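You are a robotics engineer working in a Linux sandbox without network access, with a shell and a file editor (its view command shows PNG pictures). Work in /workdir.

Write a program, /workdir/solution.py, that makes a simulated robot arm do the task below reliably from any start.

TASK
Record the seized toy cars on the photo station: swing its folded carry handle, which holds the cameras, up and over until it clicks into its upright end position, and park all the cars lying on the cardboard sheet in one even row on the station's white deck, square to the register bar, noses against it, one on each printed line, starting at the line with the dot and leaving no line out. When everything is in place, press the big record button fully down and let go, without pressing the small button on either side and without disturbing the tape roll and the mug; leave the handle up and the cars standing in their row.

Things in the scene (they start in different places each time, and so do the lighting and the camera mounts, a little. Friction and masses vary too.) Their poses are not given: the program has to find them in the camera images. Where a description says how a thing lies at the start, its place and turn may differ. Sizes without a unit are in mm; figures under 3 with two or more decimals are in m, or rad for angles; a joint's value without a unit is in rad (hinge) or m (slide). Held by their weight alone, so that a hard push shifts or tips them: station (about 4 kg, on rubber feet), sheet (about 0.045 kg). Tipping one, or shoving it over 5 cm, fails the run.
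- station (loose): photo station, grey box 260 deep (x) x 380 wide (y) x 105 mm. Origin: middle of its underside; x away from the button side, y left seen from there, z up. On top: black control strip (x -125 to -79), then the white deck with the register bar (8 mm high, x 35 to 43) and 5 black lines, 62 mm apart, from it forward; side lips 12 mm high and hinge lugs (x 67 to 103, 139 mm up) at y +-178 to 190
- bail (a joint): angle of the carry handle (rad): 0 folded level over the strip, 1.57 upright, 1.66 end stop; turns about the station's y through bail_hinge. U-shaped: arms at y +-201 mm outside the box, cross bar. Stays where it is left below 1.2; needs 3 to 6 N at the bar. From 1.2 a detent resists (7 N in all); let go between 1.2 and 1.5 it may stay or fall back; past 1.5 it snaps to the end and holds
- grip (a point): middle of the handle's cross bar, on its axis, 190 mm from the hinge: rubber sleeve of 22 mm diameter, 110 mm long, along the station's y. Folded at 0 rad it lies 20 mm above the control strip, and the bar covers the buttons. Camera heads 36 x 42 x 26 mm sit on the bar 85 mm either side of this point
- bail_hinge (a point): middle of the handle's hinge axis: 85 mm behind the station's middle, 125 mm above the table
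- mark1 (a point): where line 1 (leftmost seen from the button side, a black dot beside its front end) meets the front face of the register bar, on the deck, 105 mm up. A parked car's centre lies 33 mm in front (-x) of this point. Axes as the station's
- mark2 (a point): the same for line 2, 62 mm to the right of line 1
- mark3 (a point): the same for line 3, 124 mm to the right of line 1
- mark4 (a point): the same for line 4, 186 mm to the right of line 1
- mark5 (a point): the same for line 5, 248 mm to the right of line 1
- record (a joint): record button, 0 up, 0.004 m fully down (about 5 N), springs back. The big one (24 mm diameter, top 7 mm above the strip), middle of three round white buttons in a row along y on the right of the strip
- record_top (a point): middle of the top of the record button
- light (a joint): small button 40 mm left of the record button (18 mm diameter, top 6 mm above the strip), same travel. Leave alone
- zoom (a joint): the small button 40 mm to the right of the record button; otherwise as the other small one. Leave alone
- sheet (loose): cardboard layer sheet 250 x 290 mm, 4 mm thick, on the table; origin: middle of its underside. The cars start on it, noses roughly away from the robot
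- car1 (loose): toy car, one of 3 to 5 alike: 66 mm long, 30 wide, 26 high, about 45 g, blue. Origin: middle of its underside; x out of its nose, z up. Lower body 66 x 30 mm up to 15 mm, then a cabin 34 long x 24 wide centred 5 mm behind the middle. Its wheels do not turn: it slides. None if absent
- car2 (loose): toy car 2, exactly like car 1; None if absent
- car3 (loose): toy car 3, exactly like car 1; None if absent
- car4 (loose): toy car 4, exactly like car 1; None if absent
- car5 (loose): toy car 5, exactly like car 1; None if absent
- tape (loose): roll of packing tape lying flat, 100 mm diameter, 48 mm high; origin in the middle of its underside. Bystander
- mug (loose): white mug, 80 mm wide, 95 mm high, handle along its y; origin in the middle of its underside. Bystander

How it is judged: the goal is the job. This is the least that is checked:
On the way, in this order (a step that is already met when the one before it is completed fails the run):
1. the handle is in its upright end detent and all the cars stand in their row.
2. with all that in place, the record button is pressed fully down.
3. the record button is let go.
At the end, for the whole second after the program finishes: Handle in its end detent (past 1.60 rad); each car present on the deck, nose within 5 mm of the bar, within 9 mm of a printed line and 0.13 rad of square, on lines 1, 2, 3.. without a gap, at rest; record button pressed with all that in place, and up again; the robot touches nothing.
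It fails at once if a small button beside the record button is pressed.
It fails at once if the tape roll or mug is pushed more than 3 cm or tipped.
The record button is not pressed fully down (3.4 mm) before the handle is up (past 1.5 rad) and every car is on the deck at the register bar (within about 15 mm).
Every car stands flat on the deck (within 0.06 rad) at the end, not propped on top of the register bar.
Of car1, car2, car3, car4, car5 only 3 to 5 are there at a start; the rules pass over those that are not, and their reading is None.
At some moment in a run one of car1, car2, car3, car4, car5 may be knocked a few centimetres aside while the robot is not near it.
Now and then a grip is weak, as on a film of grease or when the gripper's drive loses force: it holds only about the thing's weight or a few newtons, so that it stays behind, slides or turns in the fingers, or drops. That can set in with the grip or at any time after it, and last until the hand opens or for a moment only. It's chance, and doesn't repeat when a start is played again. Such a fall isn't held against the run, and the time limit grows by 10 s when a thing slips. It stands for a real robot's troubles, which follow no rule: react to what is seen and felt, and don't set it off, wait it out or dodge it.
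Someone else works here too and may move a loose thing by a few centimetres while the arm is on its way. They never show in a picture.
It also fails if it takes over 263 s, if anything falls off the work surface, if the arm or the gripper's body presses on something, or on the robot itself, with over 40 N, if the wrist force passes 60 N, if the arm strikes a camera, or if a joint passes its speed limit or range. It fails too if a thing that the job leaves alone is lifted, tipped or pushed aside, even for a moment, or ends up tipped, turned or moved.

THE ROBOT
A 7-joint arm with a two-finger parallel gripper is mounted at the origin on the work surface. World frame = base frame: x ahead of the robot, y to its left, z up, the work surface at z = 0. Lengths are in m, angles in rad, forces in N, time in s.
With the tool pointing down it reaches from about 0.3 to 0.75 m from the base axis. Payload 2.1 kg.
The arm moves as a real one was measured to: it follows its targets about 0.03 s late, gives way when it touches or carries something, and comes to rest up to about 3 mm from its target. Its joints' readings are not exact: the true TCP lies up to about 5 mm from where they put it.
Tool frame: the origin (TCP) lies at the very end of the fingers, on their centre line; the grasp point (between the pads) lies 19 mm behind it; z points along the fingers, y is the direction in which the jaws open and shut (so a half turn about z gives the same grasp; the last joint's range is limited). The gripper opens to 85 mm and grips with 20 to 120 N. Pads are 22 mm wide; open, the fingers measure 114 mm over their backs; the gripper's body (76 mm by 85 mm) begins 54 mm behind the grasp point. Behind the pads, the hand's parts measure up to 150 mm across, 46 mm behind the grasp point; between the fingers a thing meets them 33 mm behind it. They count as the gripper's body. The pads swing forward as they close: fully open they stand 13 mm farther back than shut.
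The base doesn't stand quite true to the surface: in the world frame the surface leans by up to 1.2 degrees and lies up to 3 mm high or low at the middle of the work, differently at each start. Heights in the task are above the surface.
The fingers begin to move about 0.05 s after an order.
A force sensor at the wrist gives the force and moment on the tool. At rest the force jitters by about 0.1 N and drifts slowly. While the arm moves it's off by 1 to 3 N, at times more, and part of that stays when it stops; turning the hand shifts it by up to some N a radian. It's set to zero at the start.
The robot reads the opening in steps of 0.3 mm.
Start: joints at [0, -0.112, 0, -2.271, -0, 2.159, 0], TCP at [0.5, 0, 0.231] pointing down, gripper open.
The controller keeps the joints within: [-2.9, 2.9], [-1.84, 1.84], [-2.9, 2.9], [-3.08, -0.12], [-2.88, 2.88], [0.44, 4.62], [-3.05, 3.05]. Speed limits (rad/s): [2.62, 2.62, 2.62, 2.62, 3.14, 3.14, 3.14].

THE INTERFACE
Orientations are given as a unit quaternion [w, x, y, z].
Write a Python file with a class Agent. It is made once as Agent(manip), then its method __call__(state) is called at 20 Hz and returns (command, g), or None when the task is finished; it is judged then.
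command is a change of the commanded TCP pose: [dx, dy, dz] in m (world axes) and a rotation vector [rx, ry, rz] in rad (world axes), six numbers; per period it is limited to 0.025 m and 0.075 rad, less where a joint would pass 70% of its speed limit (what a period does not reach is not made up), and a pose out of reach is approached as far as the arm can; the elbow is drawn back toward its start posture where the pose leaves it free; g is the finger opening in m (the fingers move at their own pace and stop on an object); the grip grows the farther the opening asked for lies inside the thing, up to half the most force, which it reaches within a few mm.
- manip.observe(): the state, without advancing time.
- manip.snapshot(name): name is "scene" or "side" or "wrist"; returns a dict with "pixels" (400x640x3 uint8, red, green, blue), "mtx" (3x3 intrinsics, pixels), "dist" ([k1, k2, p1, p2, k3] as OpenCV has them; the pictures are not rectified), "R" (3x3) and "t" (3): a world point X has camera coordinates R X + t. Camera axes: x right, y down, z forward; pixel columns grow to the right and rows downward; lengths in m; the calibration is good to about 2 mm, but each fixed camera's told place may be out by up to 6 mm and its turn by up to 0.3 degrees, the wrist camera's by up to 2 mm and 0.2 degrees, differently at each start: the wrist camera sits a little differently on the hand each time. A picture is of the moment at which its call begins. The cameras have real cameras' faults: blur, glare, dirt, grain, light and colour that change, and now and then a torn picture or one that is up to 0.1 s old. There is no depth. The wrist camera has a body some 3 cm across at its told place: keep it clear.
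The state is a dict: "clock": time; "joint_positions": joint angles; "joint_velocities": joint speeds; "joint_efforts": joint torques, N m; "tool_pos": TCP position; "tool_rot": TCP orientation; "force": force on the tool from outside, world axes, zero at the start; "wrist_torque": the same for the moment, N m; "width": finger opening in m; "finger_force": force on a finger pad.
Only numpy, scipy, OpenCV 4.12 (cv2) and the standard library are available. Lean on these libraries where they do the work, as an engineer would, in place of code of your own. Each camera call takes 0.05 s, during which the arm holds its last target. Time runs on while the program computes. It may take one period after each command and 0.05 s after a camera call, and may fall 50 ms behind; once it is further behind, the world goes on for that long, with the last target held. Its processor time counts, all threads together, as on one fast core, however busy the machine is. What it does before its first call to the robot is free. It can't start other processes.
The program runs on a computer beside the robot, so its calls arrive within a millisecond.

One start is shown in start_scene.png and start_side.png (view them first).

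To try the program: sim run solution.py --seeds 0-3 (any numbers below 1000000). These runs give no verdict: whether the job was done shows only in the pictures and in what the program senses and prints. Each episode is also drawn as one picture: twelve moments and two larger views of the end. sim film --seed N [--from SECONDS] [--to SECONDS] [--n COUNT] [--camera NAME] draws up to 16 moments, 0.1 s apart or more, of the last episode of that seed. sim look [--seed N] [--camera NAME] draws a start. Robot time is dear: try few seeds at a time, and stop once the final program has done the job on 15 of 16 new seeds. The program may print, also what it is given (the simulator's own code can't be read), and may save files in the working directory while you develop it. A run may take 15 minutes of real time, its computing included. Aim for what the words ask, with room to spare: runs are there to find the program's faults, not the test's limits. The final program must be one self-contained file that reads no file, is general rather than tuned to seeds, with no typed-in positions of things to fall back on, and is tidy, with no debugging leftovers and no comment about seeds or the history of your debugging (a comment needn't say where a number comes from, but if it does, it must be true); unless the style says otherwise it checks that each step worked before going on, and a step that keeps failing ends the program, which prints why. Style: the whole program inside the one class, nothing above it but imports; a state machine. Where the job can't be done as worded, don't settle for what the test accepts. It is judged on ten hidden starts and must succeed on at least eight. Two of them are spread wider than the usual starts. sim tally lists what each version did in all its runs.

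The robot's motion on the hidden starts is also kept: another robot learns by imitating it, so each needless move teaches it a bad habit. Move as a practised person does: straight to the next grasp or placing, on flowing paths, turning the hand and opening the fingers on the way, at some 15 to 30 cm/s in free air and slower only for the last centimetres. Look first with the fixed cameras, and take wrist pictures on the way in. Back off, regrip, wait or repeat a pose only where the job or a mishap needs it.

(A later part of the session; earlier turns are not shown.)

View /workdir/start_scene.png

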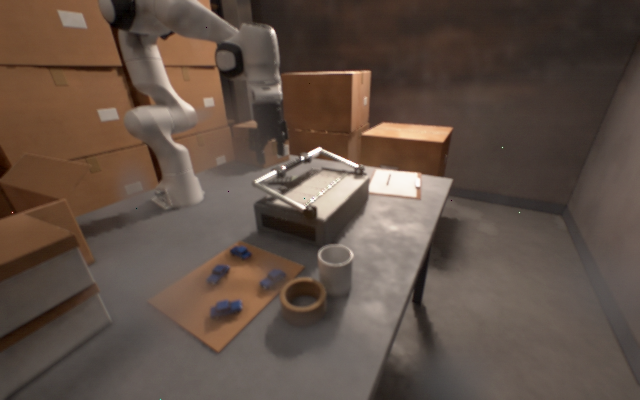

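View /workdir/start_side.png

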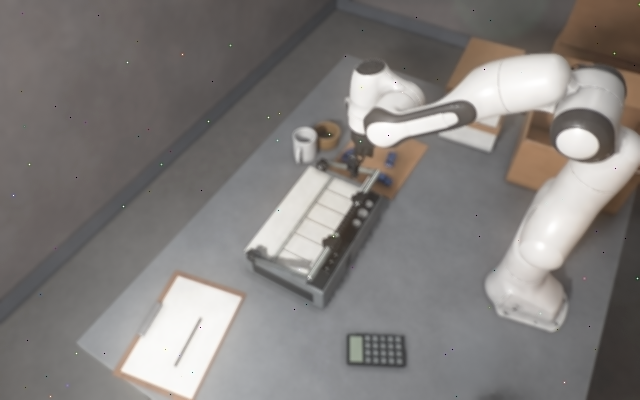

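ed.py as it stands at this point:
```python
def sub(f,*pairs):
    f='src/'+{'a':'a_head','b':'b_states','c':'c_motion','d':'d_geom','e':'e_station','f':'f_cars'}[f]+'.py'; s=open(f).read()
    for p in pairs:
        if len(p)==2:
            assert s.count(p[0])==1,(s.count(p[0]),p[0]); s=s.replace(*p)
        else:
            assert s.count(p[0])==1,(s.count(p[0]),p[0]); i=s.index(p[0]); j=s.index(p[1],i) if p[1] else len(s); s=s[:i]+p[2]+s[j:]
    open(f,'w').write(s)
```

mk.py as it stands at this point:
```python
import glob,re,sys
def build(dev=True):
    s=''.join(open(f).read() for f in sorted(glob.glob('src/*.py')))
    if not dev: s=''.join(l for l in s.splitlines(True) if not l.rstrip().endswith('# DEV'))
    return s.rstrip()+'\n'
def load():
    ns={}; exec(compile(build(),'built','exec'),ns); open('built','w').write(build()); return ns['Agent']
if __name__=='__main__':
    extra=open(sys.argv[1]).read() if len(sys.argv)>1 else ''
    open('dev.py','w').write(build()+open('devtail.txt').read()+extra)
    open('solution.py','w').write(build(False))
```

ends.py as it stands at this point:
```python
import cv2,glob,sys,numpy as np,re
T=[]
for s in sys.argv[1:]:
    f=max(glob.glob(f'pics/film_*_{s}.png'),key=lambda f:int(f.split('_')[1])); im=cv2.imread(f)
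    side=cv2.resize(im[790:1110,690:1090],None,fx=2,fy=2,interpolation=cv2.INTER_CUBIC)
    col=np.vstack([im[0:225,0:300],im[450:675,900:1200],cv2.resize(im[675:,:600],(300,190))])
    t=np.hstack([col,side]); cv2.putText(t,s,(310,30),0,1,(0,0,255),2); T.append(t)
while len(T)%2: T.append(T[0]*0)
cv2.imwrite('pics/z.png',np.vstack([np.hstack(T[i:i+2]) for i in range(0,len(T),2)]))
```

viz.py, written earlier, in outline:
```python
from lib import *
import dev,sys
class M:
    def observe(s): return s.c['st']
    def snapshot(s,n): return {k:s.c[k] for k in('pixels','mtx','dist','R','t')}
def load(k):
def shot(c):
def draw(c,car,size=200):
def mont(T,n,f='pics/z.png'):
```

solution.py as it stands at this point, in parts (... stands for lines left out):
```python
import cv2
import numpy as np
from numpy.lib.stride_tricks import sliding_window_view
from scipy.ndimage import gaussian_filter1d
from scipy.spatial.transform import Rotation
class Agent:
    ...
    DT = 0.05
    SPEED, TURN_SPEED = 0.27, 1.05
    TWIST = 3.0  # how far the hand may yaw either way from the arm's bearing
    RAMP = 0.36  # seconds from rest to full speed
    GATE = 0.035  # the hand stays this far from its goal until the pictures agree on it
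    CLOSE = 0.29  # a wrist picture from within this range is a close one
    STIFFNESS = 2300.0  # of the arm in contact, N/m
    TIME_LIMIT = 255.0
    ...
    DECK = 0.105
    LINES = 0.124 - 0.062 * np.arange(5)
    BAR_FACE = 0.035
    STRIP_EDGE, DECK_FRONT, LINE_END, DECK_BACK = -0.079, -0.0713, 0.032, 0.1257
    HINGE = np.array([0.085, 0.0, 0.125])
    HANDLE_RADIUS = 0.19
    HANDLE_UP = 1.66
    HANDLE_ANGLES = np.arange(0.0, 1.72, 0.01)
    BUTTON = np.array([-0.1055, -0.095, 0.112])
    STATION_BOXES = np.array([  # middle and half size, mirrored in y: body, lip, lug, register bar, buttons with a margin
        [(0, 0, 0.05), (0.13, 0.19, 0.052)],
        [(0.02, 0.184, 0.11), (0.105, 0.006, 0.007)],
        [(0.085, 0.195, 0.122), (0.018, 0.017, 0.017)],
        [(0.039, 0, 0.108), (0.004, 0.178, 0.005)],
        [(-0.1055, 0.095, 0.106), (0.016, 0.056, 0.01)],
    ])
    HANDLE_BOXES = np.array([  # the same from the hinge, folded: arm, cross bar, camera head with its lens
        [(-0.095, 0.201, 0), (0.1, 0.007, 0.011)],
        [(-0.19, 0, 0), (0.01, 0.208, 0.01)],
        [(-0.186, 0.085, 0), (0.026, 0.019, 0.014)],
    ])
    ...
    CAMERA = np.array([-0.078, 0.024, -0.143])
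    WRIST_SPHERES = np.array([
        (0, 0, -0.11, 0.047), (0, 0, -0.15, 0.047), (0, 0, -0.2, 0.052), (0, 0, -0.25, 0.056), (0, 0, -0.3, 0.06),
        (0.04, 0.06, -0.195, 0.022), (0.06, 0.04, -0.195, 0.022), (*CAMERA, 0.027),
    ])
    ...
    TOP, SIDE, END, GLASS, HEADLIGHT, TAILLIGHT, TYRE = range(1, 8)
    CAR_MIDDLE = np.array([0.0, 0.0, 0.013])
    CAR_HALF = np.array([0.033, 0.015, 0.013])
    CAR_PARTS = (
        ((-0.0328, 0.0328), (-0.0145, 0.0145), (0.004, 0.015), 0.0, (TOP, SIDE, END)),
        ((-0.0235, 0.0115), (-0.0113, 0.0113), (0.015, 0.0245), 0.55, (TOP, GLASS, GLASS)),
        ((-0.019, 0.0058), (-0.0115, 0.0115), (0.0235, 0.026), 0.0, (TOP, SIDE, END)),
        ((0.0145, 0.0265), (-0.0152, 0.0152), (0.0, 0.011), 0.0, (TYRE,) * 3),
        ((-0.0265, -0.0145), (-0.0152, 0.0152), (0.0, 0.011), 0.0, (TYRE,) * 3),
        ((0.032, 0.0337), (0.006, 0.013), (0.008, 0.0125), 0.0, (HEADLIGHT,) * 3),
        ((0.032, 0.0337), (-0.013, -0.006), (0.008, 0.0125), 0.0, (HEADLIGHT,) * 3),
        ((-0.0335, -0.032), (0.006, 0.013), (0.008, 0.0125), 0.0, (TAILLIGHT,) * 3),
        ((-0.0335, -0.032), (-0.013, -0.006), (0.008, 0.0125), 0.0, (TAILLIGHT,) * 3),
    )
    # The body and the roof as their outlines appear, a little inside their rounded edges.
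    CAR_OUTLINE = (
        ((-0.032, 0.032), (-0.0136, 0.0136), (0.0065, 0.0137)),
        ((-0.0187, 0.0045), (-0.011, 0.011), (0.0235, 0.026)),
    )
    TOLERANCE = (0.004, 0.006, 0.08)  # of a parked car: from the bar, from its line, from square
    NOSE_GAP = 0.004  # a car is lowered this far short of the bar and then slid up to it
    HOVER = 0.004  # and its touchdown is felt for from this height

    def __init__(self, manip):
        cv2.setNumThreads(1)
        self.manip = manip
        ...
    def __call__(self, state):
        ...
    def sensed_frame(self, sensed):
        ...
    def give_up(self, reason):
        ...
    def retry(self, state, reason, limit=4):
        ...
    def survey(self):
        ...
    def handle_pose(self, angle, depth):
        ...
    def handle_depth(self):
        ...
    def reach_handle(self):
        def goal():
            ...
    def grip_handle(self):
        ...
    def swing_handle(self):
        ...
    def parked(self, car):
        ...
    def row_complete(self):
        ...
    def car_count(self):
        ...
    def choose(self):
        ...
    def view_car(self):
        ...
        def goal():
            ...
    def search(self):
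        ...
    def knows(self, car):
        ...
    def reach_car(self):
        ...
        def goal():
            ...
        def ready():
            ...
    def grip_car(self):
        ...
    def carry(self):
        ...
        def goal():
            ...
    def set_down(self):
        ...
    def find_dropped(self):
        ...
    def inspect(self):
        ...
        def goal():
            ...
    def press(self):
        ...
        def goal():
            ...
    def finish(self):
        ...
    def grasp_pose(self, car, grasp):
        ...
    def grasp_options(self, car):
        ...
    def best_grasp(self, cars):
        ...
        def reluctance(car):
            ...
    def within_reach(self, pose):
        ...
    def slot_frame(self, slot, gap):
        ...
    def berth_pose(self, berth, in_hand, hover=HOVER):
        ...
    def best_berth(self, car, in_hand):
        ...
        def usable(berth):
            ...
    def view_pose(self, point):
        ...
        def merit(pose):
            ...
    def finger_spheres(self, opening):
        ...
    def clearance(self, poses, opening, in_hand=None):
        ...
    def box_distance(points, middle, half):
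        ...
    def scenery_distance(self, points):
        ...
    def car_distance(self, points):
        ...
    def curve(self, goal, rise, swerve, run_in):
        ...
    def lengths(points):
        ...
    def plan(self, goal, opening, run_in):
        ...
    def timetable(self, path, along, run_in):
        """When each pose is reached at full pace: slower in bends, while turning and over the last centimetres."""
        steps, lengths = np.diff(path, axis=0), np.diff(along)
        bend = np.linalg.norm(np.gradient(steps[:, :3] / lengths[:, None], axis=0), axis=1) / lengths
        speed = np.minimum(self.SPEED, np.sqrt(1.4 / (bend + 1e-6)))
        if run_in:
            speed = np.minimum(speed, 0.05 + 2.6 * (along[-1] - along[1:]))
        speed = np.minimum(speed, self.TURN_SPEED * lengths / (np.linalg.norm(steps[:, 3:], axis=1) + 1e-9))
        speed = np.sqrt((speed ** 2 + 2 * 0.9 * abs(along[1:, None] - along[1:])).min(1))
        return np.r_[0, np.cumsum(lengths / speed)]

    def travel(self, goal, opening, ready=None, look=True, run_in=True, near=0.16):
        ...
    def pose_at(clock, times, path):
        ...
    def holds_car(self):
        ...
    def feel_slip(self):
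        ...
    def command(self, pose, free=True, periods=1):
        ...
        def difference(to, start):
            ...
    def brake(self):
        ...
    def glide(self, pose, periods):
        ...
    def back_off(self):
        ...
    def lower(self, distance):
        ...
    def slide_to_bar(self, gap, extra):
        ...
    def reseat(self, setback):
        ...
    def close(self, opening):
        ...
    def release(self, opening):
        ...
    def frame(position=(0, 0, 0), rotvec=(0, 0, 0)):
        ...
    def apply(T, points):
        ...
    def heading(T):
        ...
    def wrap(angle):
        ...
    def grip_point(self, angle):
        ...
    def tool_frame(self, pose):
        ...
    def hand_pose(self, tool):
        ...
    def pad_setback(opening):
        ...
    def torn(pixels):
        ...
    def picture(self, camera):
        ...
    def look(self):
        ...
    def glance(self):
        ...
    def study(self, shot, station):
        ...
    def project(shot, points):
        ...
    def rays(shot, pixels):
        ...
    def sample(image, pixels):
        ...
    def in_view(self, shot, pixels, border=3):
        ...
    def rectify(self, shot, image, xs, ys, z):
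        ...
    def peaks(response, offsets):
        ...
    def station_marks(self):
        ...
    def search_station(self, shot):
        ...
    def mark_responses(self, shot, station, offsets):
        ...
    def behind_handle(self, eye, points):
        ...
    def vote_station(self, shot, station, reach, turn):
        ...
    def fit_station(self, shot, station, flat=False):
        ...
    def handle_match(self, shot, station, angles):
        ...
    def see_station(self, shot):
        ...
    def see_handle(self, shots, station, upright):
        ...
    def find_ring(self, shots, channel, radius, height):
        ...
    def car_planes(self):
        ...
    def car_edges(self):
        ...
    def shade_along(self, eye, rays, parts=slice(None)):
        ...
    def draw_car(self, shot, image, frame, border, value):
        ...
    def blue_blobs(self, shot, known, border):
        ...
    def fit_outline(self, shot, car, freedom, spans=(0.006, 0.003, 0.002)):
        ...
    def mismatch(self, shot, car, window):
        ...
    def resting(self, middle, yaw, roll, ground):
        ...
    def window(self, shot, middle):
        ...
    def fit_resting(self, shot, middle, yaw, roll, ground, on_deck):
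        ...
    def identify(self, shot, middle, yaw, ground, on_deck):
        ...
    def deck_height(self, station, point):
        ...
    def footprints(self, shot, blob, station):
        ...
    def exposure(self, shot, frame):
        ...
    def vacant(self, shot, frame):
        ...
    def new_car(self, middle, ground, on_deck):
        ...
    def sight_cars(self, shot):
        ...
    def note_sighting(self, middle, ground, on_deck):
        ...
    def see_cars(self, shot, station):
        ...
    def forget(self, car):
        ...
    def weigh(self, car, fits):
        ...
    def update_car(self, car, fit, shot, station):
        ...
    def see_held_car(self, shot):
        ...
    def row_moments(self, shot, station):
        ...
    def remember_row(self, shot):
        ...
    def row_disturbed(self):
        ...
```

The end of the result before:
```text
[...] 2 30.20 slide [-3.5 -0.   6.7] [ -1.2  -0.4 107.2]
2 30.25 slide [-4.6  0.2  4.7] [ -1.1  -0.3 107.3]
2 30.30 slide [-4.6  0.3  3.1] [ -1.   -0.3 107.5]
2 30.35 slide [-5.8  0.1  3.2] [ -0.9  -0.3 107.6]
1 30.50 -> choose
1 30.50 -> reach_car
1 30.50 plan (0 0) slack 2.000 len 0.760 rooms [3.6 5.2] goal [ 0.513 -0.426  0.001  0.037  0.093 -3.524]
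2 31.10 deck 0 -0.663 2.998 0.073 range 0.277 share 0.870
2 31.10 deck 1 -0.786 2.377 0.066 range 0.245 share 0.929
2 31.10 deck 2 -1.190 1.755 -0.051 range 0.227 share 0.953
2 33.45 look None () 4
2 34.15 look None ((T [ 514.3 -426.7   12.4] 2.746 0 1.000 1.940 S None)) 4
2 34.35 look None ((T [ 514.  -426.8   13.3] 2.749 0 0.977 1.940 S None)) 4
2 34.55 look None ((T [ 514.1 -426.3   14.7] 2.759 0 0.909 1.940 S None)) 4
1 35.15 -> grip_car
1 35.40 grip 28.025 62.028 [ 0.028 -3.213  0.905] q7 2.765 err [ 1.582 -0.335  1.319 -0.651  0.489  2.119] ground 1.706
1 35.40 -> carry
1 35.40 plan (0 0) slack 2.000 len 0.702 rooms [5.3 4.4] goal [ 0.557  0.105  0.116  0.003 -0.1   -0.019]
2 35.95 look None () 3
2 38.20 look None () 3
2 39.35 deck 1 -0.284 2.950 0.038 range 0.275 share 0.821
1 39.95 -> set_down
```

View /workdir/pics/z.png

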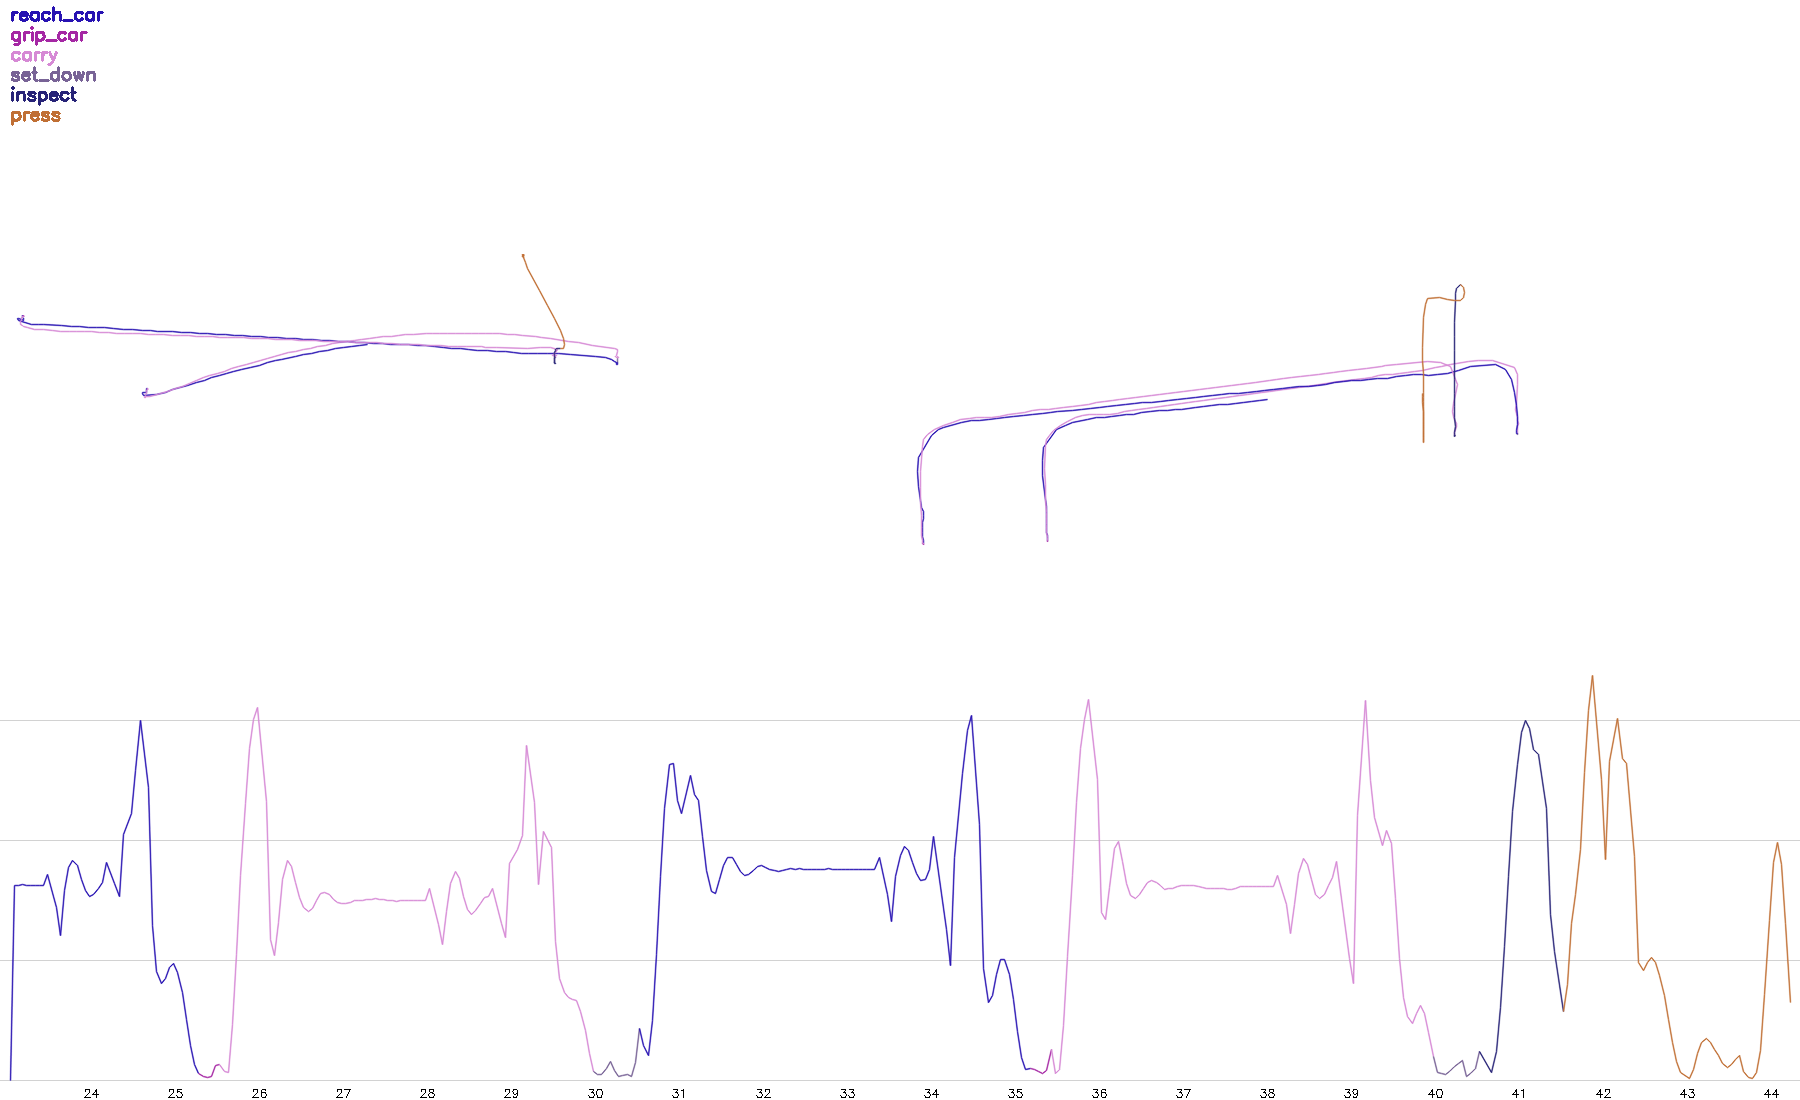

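```bash
cd /workdir && python3 - <<'E'
from ed import sub
sub('c',('''        speed = np.minimum(self.SPEED, np.sqrt(1.4 / (bend + 1e-6)))
''','''        pace = np.clip(self.TURN_SPEED * along[-1] / (np.linalg.norm(path[-1, 3:] - path[0, 3:]) + 1e-9), 0.17, self.SPEED)
        speed = np.minimum(pace, np.sqrt(1.4 / (bend + 1e-6)))
'''))
sub('a',("(0.004, 0.006, 0.08)","(0.004, 0.006, 0.09)"))
E
python3 mk.py; python3 - <<'E'
import ast,re
s=open('/workdir/solution.py').read(); t=ast.parse(s)
print([type(n).__name__ for n in t.body])
c=t.body[-1]
for n in c.body:
    if isinstance(n,ast.FunctionDef):
        if len(re.findall(r'\b'+n.name+r'\b',s))<2 and not n.name.startswith('__'): print('unused',n.name)
        st={x.id for x in ast.walk(n) if isinstance(x,ast.Name) and isinstance(x.ctx,ast.Store)}|{a.arg for a in n.args.args}
        ld={x.id for x in ast.walk(n) if isinstance(x,ast.Name) and isinstance(x.ctx,ast.Load)}
        if st-ld-{'_'}: print(n.name,st-ld-{'_'})
    if isinstance(n,ast.Assign):
        for x in ast.walk(n.targets[0]):
            if isinstance(x,ast.Name) and len(re.findall(r'\b'+x.id+r'\b',s))<2: print('unused',x.id)
for a in set(re.findall(r'self\.(\w+)',s)):
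    if len(re.findall(r'\b'+a+r'\b',s))<2: print('once',a)
E
grep -n '#' solution.py | grep -v -- '-----' | cut -c1-170; sim run solution.py --seeds 108-111 | grep -v drawn; python3 ends.py 108 109 110 111
```

View /workdir/pics/z.png

```text
['Import', 'Import', 'ImportFrom', 'ImportFrom', 'ImportFrom', 'ClassDef']
18:    TWIST = 3.0  # how far the hand may yaw either way from the arm's bearing
19:    RAMP = 0.36  # seconds from rest to full speed
20:    GATE = 0.035  # the hand stays this far from its goal until the pictures agree on it
21:    CLOSE = 0.29  # a wrist picture from within this range is a close one
22:    STIFFNESS = 2300.0  # of the arm in contact, N/m
25:    # The station, in its own frame.
35:    STATION_BOXES = np.array([  # middle and half size, mirrored in y: body, lip, lug, register bar, buttons with a margin
42:    HANDLE_BOXES = np.array([  # the same from the hinge, folded: arm, cross bar, camera head with its lens
48:    # The hand, in the tool frame: its camera, and spheres round its body, the camera and the arm's wrist.
55:    # The car, in its own frame. Each part is a box (x range, y range, z range, slope of its two
56:    # ends) with the shade of its top, sides and ends. Shade 0 is the ground.
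71:    # The body and the roof as their outlines appear, a little inside their rounded edges.
76:    TOLERANCE = (0.004, 0.006, 0.09)  # of a parked car: from the bar, from its line, from square
77:    NOSE_GAP = 0.004  # a car is lowered this far short of the bar and then slid up to it
78:    HOVER = 0.004  # and its touchdown is felt for from this height
96:        self.yard = None  # the middle of where the cars started
97:        self.cars, self.empty = [], []  # the cars not in the hand, and sightings that proved false
98:        self.fleet = 3  # how many cars there are at least
101:        self.wrist_grey = None  # the blueness of grey things in the first wrist picture
103:        self.row = None  # the station's frame and the cars' patches as the side camera last saw them
229:        yield from ()  # this state only decides
730:            # A picture holds the arm's target for a period; a longer step before and after it keeps the pace even.
900:        shot["warm"] = cv2.transform(rgb, np.array([[1.0, 0.1, -0.75]]))  # a car is darker here than any ground
seed 108: ran (50.61 s, 0.46 s of it while the program computed)
  peaks (forces smoothed over 0.04 s; joint_speed as a share of its limit): {'wrist_N': 19.36, 'joint_speed': 0.63}; upsets: ['station was moved 27 mm at 2.2 s']
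  printed:
    Done at 49.3 s: handle up, 5 cars in their row, record pressed.
seed 109: ran (38.93 s, 0.38 s of it while the program computed)
  peaks (forces smoothed over 0.04 s; joint_speed as a share of its limit): {'wrist_N': 17.1, 'joint_speed': 0.64}
  printed:
    Done at 37.6 s: handle up, 3 cars in their row, record pressed.
seed 110: ran (47.18 s, 0.68 s of it while the program computed)
  peaks (forces smoothed over 0.04 s; joint_speed as a share of its limit): {'wrist_N': 14.31, 'joint_speed': 0.57}; upsets: ['car3 knocked at 45.8 s']
  printed:
    Done at 45.8 s: handle up, 5 cars in their row, record pressed.
seed 111: ran (40.18 s, 0.42 s of it while the program computed)
  peaks (forces smoothed over 0.04 s; joint_speed as a share of its limit): {'wrist_N': 14.83, 'joint_speed': 0.54}; upsets: ['car1 knocked at 12.0 s']
  printed:
    34.3 s: a sighted car could not be made out; trying again.
    Done at 38.8 s: handle up, 3 cars in their row, record pressed.
4 run
```

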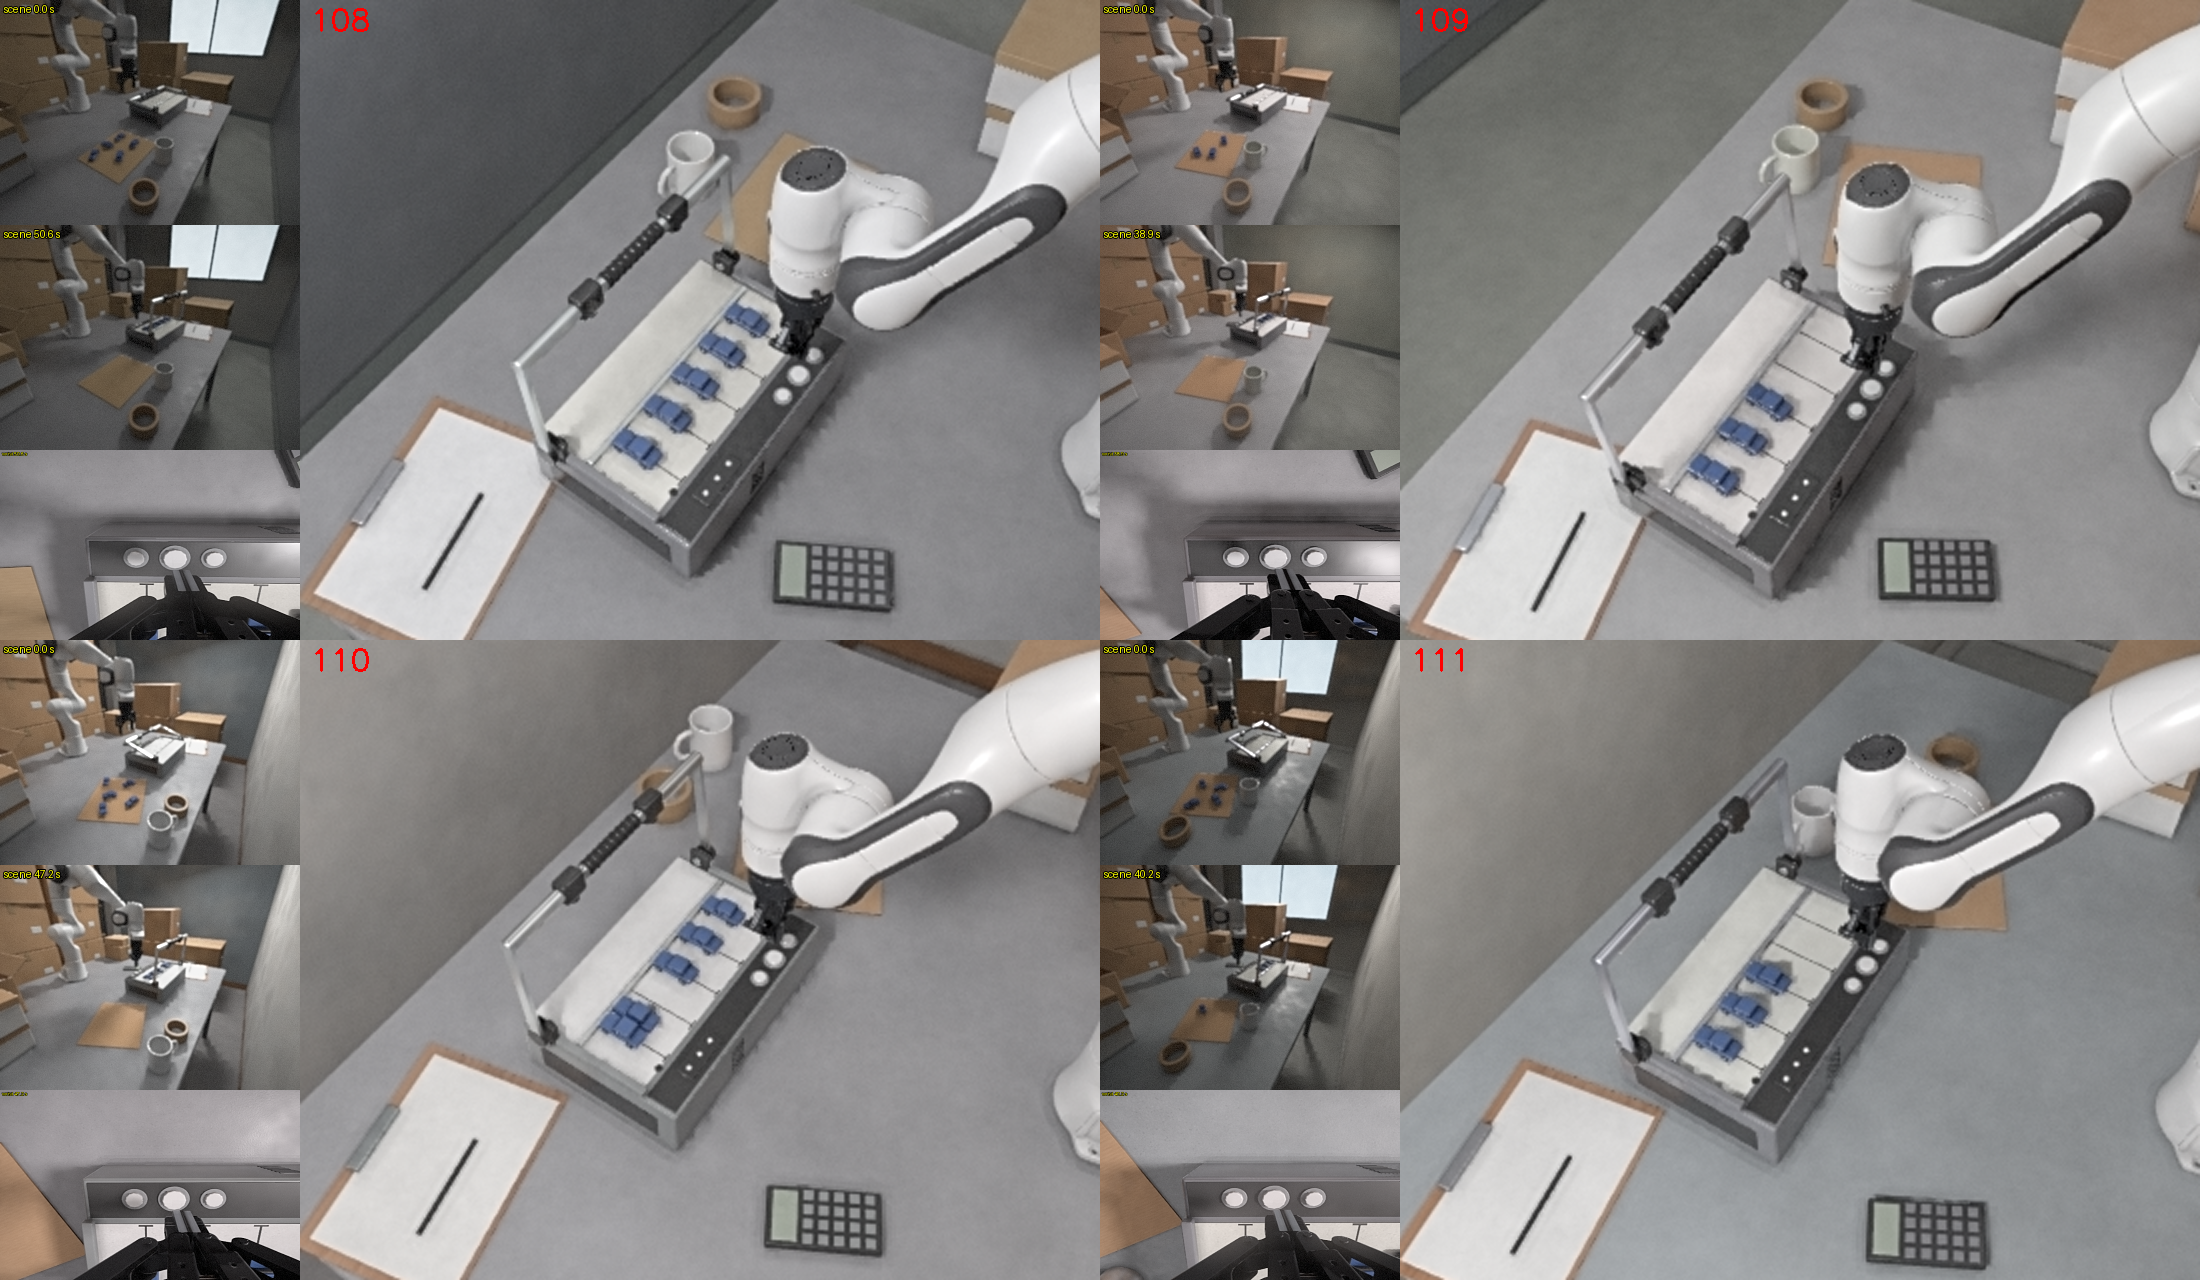

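```bash
cd /workdir && sim run dev.py --seeds 111 | grep -v drawn; grep -v -E 'slide|in hand|press \[|deck|swing' runs/23.txt | cut -c1-300 | head -90
```

```text
seed 111: ran (39.11 s, 0.16 s of it while the program computed)
  peaks (forces smoothed over 0.04 s; joint_speed as a share of its limit): {'wrist_N': 14.27, 'joint_speed': 0.54}; upsets: ['car1 knocked at 12.0 s']
  printed:
    33.2 s: a sighted car could not be made out; trying again.
    Done at 37.8 s: handle up, 3 cars in their row, record pressed.
    run 23
1 run
1 0.00 handle seen at 0.340 1.411
1 0.00 station [0.608 0.199 0.   ] 0.033 (([ 0.752 -0.154] 0.050 0.095) ([ 0.485 -0.199] 0.052 0.048)) ([ 0.5   -0.203  0.02 ] [ 0.571 -0.329  0.017] [ 0.601 -0.175  0.017] [ 0.645 -0.249  0.017])
1 0.00 -> reach_handle
1 0.00 plan (0 0) slack 1.398 len 0.283 rooms [42.5 13.6] goal [ 0.515  0.196  0.164  0.001 -0.036 -1.538]
2 1.01 look ([601.8 202.7   3.3] 0.035 False 0.350) (( [ 575.1 -329.8   17. ] -1.922 0 1.000 0.885 S None)) 4
2 1.51 look ([602.6 201.8   4.4] 0.034 True 0.350) () 4
2 1.71 look ([602.2 202.    4.9] 0.033 True 0.350) () 4
2 1.91 look ([602.5 201.8   4.5] 0.034 True 0.350) () 4
2 2.11 look ([602.2 200.8   3.8] 0.038 True 0.350) () 4
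2 2.76 look ([601.1 201.3   4.3] 0.035 True 0.350) () 4
1 2.76 -> grip_handle
1 4.91 handle seen at 1.640 1.562
1 4.91 -> choose
1 4.91 -> reach_car
1 4.91 plan (0.020 0) slack 2.000 len 0.678 rooms [-3.4 12.5] goal [ 0.601 -0.175  0.008 -0.066  0.075 -2.425]
2 5.56 look ([602.2 200.9   3.3] 0.049 True 1.660) () 4
2 6.91 look None (( [ 567.  -332.4   17. ] -1.960 0 1.000 0.885 S None) (T [ 595.4 -179.4   17. ] -2.454 0 1.000 1.374 S None) ( [ 637.2 -251.7   17. ] -0.388 0 1.000 1.336 S None)) 4
2 7.31 look None ((T [ 592.8 -179.    17.1] -2.447 0 0.932 1.374 S None) ( [ 634.3 -252.5   17.1] -0.379 0 0.889 1.336 S None)) 4
2 7.51 look None ((T [ 593.6 -176.4   24.5] -2.445 0 1.000 1.374 S None) ( [ 634.5 -246.1   26.6] -0.383 0 1.000 1.336 - None)) 4
2 7.71 look None ((T [ 593.3 -176.2   25.3] -2.442 0 0.932 1.374 S None)) 4
1 8.26 -> grip_car
1 8.51 grip 28.025 61.227 [-1.229 -0.957  0.736] q7 2.196 err [ 1.48   0.304  1.765 -0.688 -0.4    1.928] ground 12.317
1 8.51 -> carry
1 8.51 plan (0 0) slack 10.261 len 0.656 rooms [9.5 4.4] goal [ 0.592  0.324  0.118  0.007 -0.101  0.049]
2 9.06 look None () 3
2 10.61 look ([600.7 202.4   5.7] 0.041 True 1.660) () 3
2 11.11 look ([602.9 203.    4.3] 0.032 True 1.660) () 3
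2 11.31 look ([601.8 203.5   3.6] 0.018 True 1.660) () 3
2 11.51 look ([602.4 203.6   3.1] 0.034 True 1.660) () 3
1 12.11 -> set_down
1 12.31 touch True [-1.7 -0.4  7.3] car z [ -1.7 123.5 106.4]
1 12.66 -> choose
1 12.66 -> reach_car
1 12.66 plan (0 0) slack 2.000 len 0.725 rooms [ 3.5 18. ] goal [ 0.634 -0.246  0.017 -0.037 -0.093 -0.383]
2 13.26 look ([602.  202.8   2.7] 0.042 True 1.660) () 4
2 14.71 look None ((T [ 636.9 -243.6   26.4] -0.365 0 1.000 1.336 S None)) 3
2 15.11 look None ((T [ 635.9 -245.5   27.2] -0.354 0 0.971 1.336 S None) ( [ 544.8 -399.5   22.9] -2.015 0 0.952 0.544 - None)) 4
2 15.31 look None ((T [ 635.1 -246.1   26.7] -0.356 0 1.000 1.336 S None) ( [ 544.4 -398.9   22.9] -2.016 0 0.931 0.982 S None)) 4
2 15.56 look None ((T [ 636.2 -246.4   27. ] -0.365 0 0.930 1.336 S None)) 4
1 16.11 -> grip_car
1 16.36 grip 28.025 60.945 [ 0.156 -0.649  0.641] q7 -0.063 err [ 0.435  0.599  1.448  0.24  -1.8    1.823] ground 14.024
1 16.36 -> carry
1 16.36 plan (0 0) slack 2.000 len 0.669 rooms [7.6 4.4] goal [ 0.597  0.265  0.117  0.004 -0.1    0.042]
2 16.91 look None (( [ 544.3 -403.7   18.8] -2.021 0 0.741 1.561 S None)) 3
2 18.21 look ([602.3 202.2   4.1] 0.015 True 1.660) () 3
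2 18.61 look ([602.4 202.8   4. ] 0.020 True 1.660) () 3
2 18.81 look ([602.2 203.6   4. ] 0.030 True 1.660) () 3
2 19.01 look ([602.9 203.    3.5] 0.038 True 1.660) () 3
1 19.51 -> set_down
1 19.71 touch True [-1.7 -0.1  5.7] car z [ -1.7  61.6 106.8]
1 20.11 -> choose
1 20.11 -> reach_car
1 20.11 plan (0 0) slack 2.000 len 0.818 rooms [3.5 8.1] goal [ 0.545 -0.403  0.009 -0.09   0.044 -2.021]
2 20.71 look ([601.6 202.2   2.9] 0.037 True 1.660) () 4
2 22.51 look None () 4
2 22.91 look None ((T [ 542.8 -402.3   20. ] -2.016 0 0.674 1.943 S None)) 4
2 23.11 look None ((T [ 541.8 -401.2   21.7] -2.001 0 0.721 2.300 S None)) 4
2 23.31 look None () 4
2 23.51 look None () 4
2 23.71 look None () 4
2 23.91 look None () 4
2 24.11 look None () 4
2 24.31 look None () 4
2 24.51 look None () 4
1 24.61 plan (0 0) slack 2.000 len 0.035 rooms [47.  12.1] goal [ 0.542 -0.4    0.012 -0.091  0.042 -2.001]
1 25.31 -> grip_car
1 25.56 grip 28.320 60.344 [-1.14  -1.289  0.37 ] q7 1.411 err [ 1.067  0.525  1.12  -1.125 -0.89   1.797] ground 8.748
1 25.56 -> carry
1 25.56 plan (0 0) slack 2.000 len 0.757 rooms [5.6 4.4] goal [ 0.598  0.202  0.117  0.005 -0.1    0.037]
2 26.11 look None () 3
2 27.71 look ([602.1 201.1   6.5] 0.018 True 1.660) () 3
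2 28.11 look ([602.  202.    4.1] 0.020 True 1.660) () 3
2 28.31 look ([601.8 203.3   4.2] 0.036 True 1.660) () 3
2 28.51 look ([602.  202.6   3.1] 0.038 True 1.660) () 3
1 29.06 -> set_down
1 29.36 touch True [-1.2 -0.5  5.6] car z [ -1.4  -0.5 104.3]
1 29.81 -> choose
1 29.81 -> view_car
1 29.81 plan (0 0) slack 16.391 len 0.489 rooms [  3.6 102.4] goal [ 0.5   -0.203  0.15   0.     0.     0.038]
2 30.36 look ([600.6 202.5   3.4] 0.040 True 1.660) () 4
2 31.01 look ([598.5 203.7   3.5] 0.065 False 1.660) () 4
2 31.41 look None () 4
2 31.61 look None () 4
2 31.81 look None () 4
2 32.01 look None () 4
2 32.21 look None () 4
2 32.41 look None () 4
2 32.61 look None () 4
2 32.81 look None () 4
2 33.01 look None () 4
```

```bash
cd /workdir && python3 viz.py 23 0 0.08 0.3 7.2 22.8 23.2 23.6 31.5 32.5
```

View /workdir/pics/z.png

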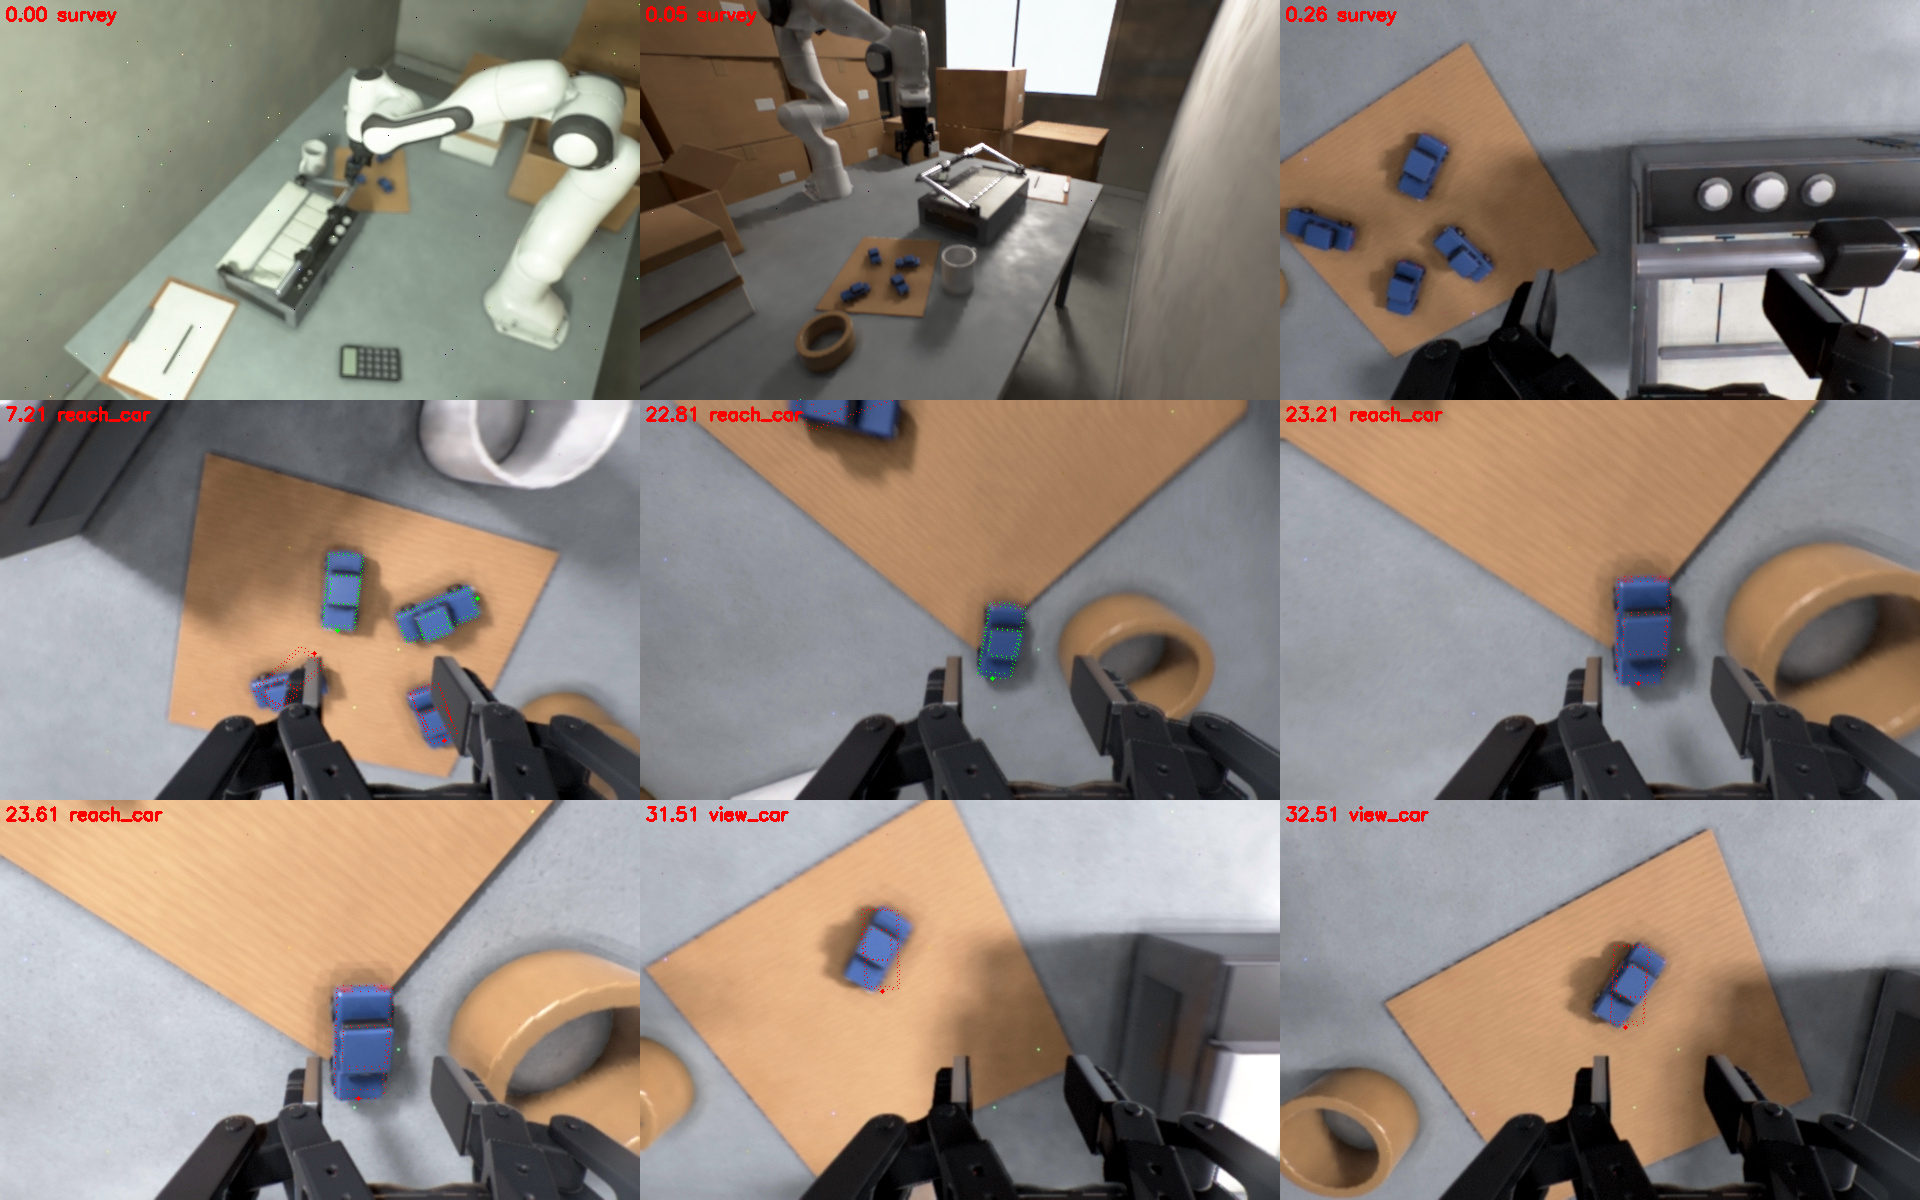

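```bash
cd /workdir && ls data | head -30; cat lib.py | head -30; cat > t24.py <<'E'
from viz import *
log,pics=load(23); a.blue_blobs(shot(pics[2]),[],0); a.station=pics[4]['station']; a.handle=1.66
T=[]
for t in (22.8,23.0,23.2,23.4,23.8):
    c=min(pics,key=lambda c:abs(c['time']-t)); s=shot(c); car=min(c['cars'],key=lambda x:x['middle'][1]); a.floor=.009
    f=a.fit_resting(s,car['middle'],car['yaw'],0,car['ground'],False); print(t,a.exposure(s,car['frame']),f['share'],f['middle']*1e3,f['yaw'])
    F,sh=a.fit_outline(s,car['frame'],(.02,.02,.01,.1,.1,.5)); print('  free',sh,a.apply(F,a.CAR_MIDDLE)*1e3,F[2,:2])
    for b in a.blue_blobs(s,[],.002): print('  ',[(m*1e3,y,sz,a.exposure(s,a.resting(m,y,0,g))) for m,y,g,d,sz in a.footprints(s,b,a.station)])
    T+=[draw(s,f['frame'],300),draw(s,F,300)]
mont(T,6)
E
python3 t24.py
```

View /workdir/pics/z.png

```text
p0_0.pkl
p0_1.pkl
p0_2.pkl
p0_3.pkl
p0_4.pkl
p0_5.pkl
p0_6.pkl
p0_7.pkl
p0_8.pkl
p0_9.pkl
p1_0.pkl
p1_1.pkl
import pickle,cv2,numpy as np,time
from scipy.spatial.transform import Rotation as Rot
def proj(c,P):
    Q=P@c['R'].T+c['t']; x=Q[...,:2]/Q[...,2:]; r=(x*x).sum(-1,keepdims=True); k=c['dist']
    x=x*(1+k[0]*r+k[1]*r*r); K=c['mtx']
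    return x*[K[0,0],K[1,1]]+K[:2,2]
def rz(a): return Rot.from_rotvec([0,0,a]).as_matrix()
def rect(c,o,R,xs,ys,z,img=None):
    X,Y=np.meshgrid(xs,ys,indexing='ij'); P=np.stack([X,Y,X*0+z],-1)@R.T+o
    uv=proj(c,P).astype(np.float32)
    return cv2.remap(c['pixels'] if img is None else img,uv,None,cv2.INTER_LINEAR,borderMode=cv2.BORDER_REPLICATE)
def coarse(c):
    g=cv2.GaussianBlur(cv2.medianBlur(c['pixels'],3).min(2).astype(np.float32),(0,0),1)
    s=.006; xs=np.arange(.1,1.05,s); ys=np.arange(-.6,.75,s)
    im=np.log(rect(c,np.zeros(3),np.eye(3),xs,ys,.105,g)+20)
    n=42; u=np.arange(-n,n+1)*s; X,Y=np.meshgrid(u,u,indexing='ij'); best=(-9,)
    for a in np.arange(-.9,.91,.05):
        x=np.cos(a)*X+np.sin(a)*Y; y=-np.sin(a)*X+np.cos(a)*Y
        deck=(x>-.06)&(x<.13)&(abs(y)<.172); strip=(x>-.135)&(x<-.082)&(abs(y)<.19)
        rim=(x>-.08)&(x<.155)&(abs(y)<.21)&~((x<.132)&(abs(y)<.178))
        T=(deck/deck.sum()-.5*strip/strip.sum()-.5*rim/rim.sum()).astype(np.float32)
        r=cv2.matchTemplate(im,T,cv2.TM_CCORR); _,v,_,l=cv2.minMaxLoc(r)
        if v>best[0]: best=(v,xs[l[1]+n],ys[l[0]+n],a)
    return best
22.8 1.0 0.6976744186046512 [ 543.02 -401.55   20.89] -2.016986617013448
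  free 0.9666666666666667 [ 542.25 -402.44   22.42] [-0.12 -0.1 ]
   [(array([ 500.24, -218.31,   25.  ]), np.float64(2.7272141267277097), np.float64(0.5254858551760179), np.float64(0.6363636363636364))]
   [(array([ 543.78, -398.53,   25.  ]), np.float64(1.1333324512723195), np.float64(0.839106107679024), np.float64(1.0))]
23.0 1.0 0.6976744186046512 [ 541.83 -400.88   22.63] -2.0026119142250987
  free 1.0 [ 542.24 -399.44   27.58] [-0.1  -0.08]
   [(array([ 542.9, -398.4,   25. ]), np.float64(1.1078695649087635), np.float64(0.8683106324957838), np.float64(1.0))]
23.2 1.0 0.6363636363636364 [ 541.83 -399.33   26.7 ] -2.005151963557763
  free 0.8666666666666667 [ 540.91 -402.81   22.87] [-0.05 -0.13]
   [(array([ 542.98, -398.41,   25.  ]), np.float64(1.1172196235305285), np.float64(0.8634918731035949), np.float64(1.0))]
23.4 1.0 0.5581395348837209 [ 541.75 -400.01   24.95] -1.996859669411231
  free 0.9333333333333333 [ 541.05 -402.71   22.78] [-0.05 -0.12]
   [(array([ 543.28, -397.71,   25.  ]), np.float64(1.147301010324005), np.float64(0.8271295082892022), np.float64(1.0))]
23.8 1.0 0.5348837209302325 [ 541.58 -400.2    24.21] -2.0057858308281773
  free 0.9333333333333333 [ 540.93 -403.22   21.84] [-0.05 -0.13]
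   [(array([ 543.42, -398.03,   25.  ]), np.float64(1.110870609745415), np.float64(0.831468724111187), np.float64(1.0))]
```

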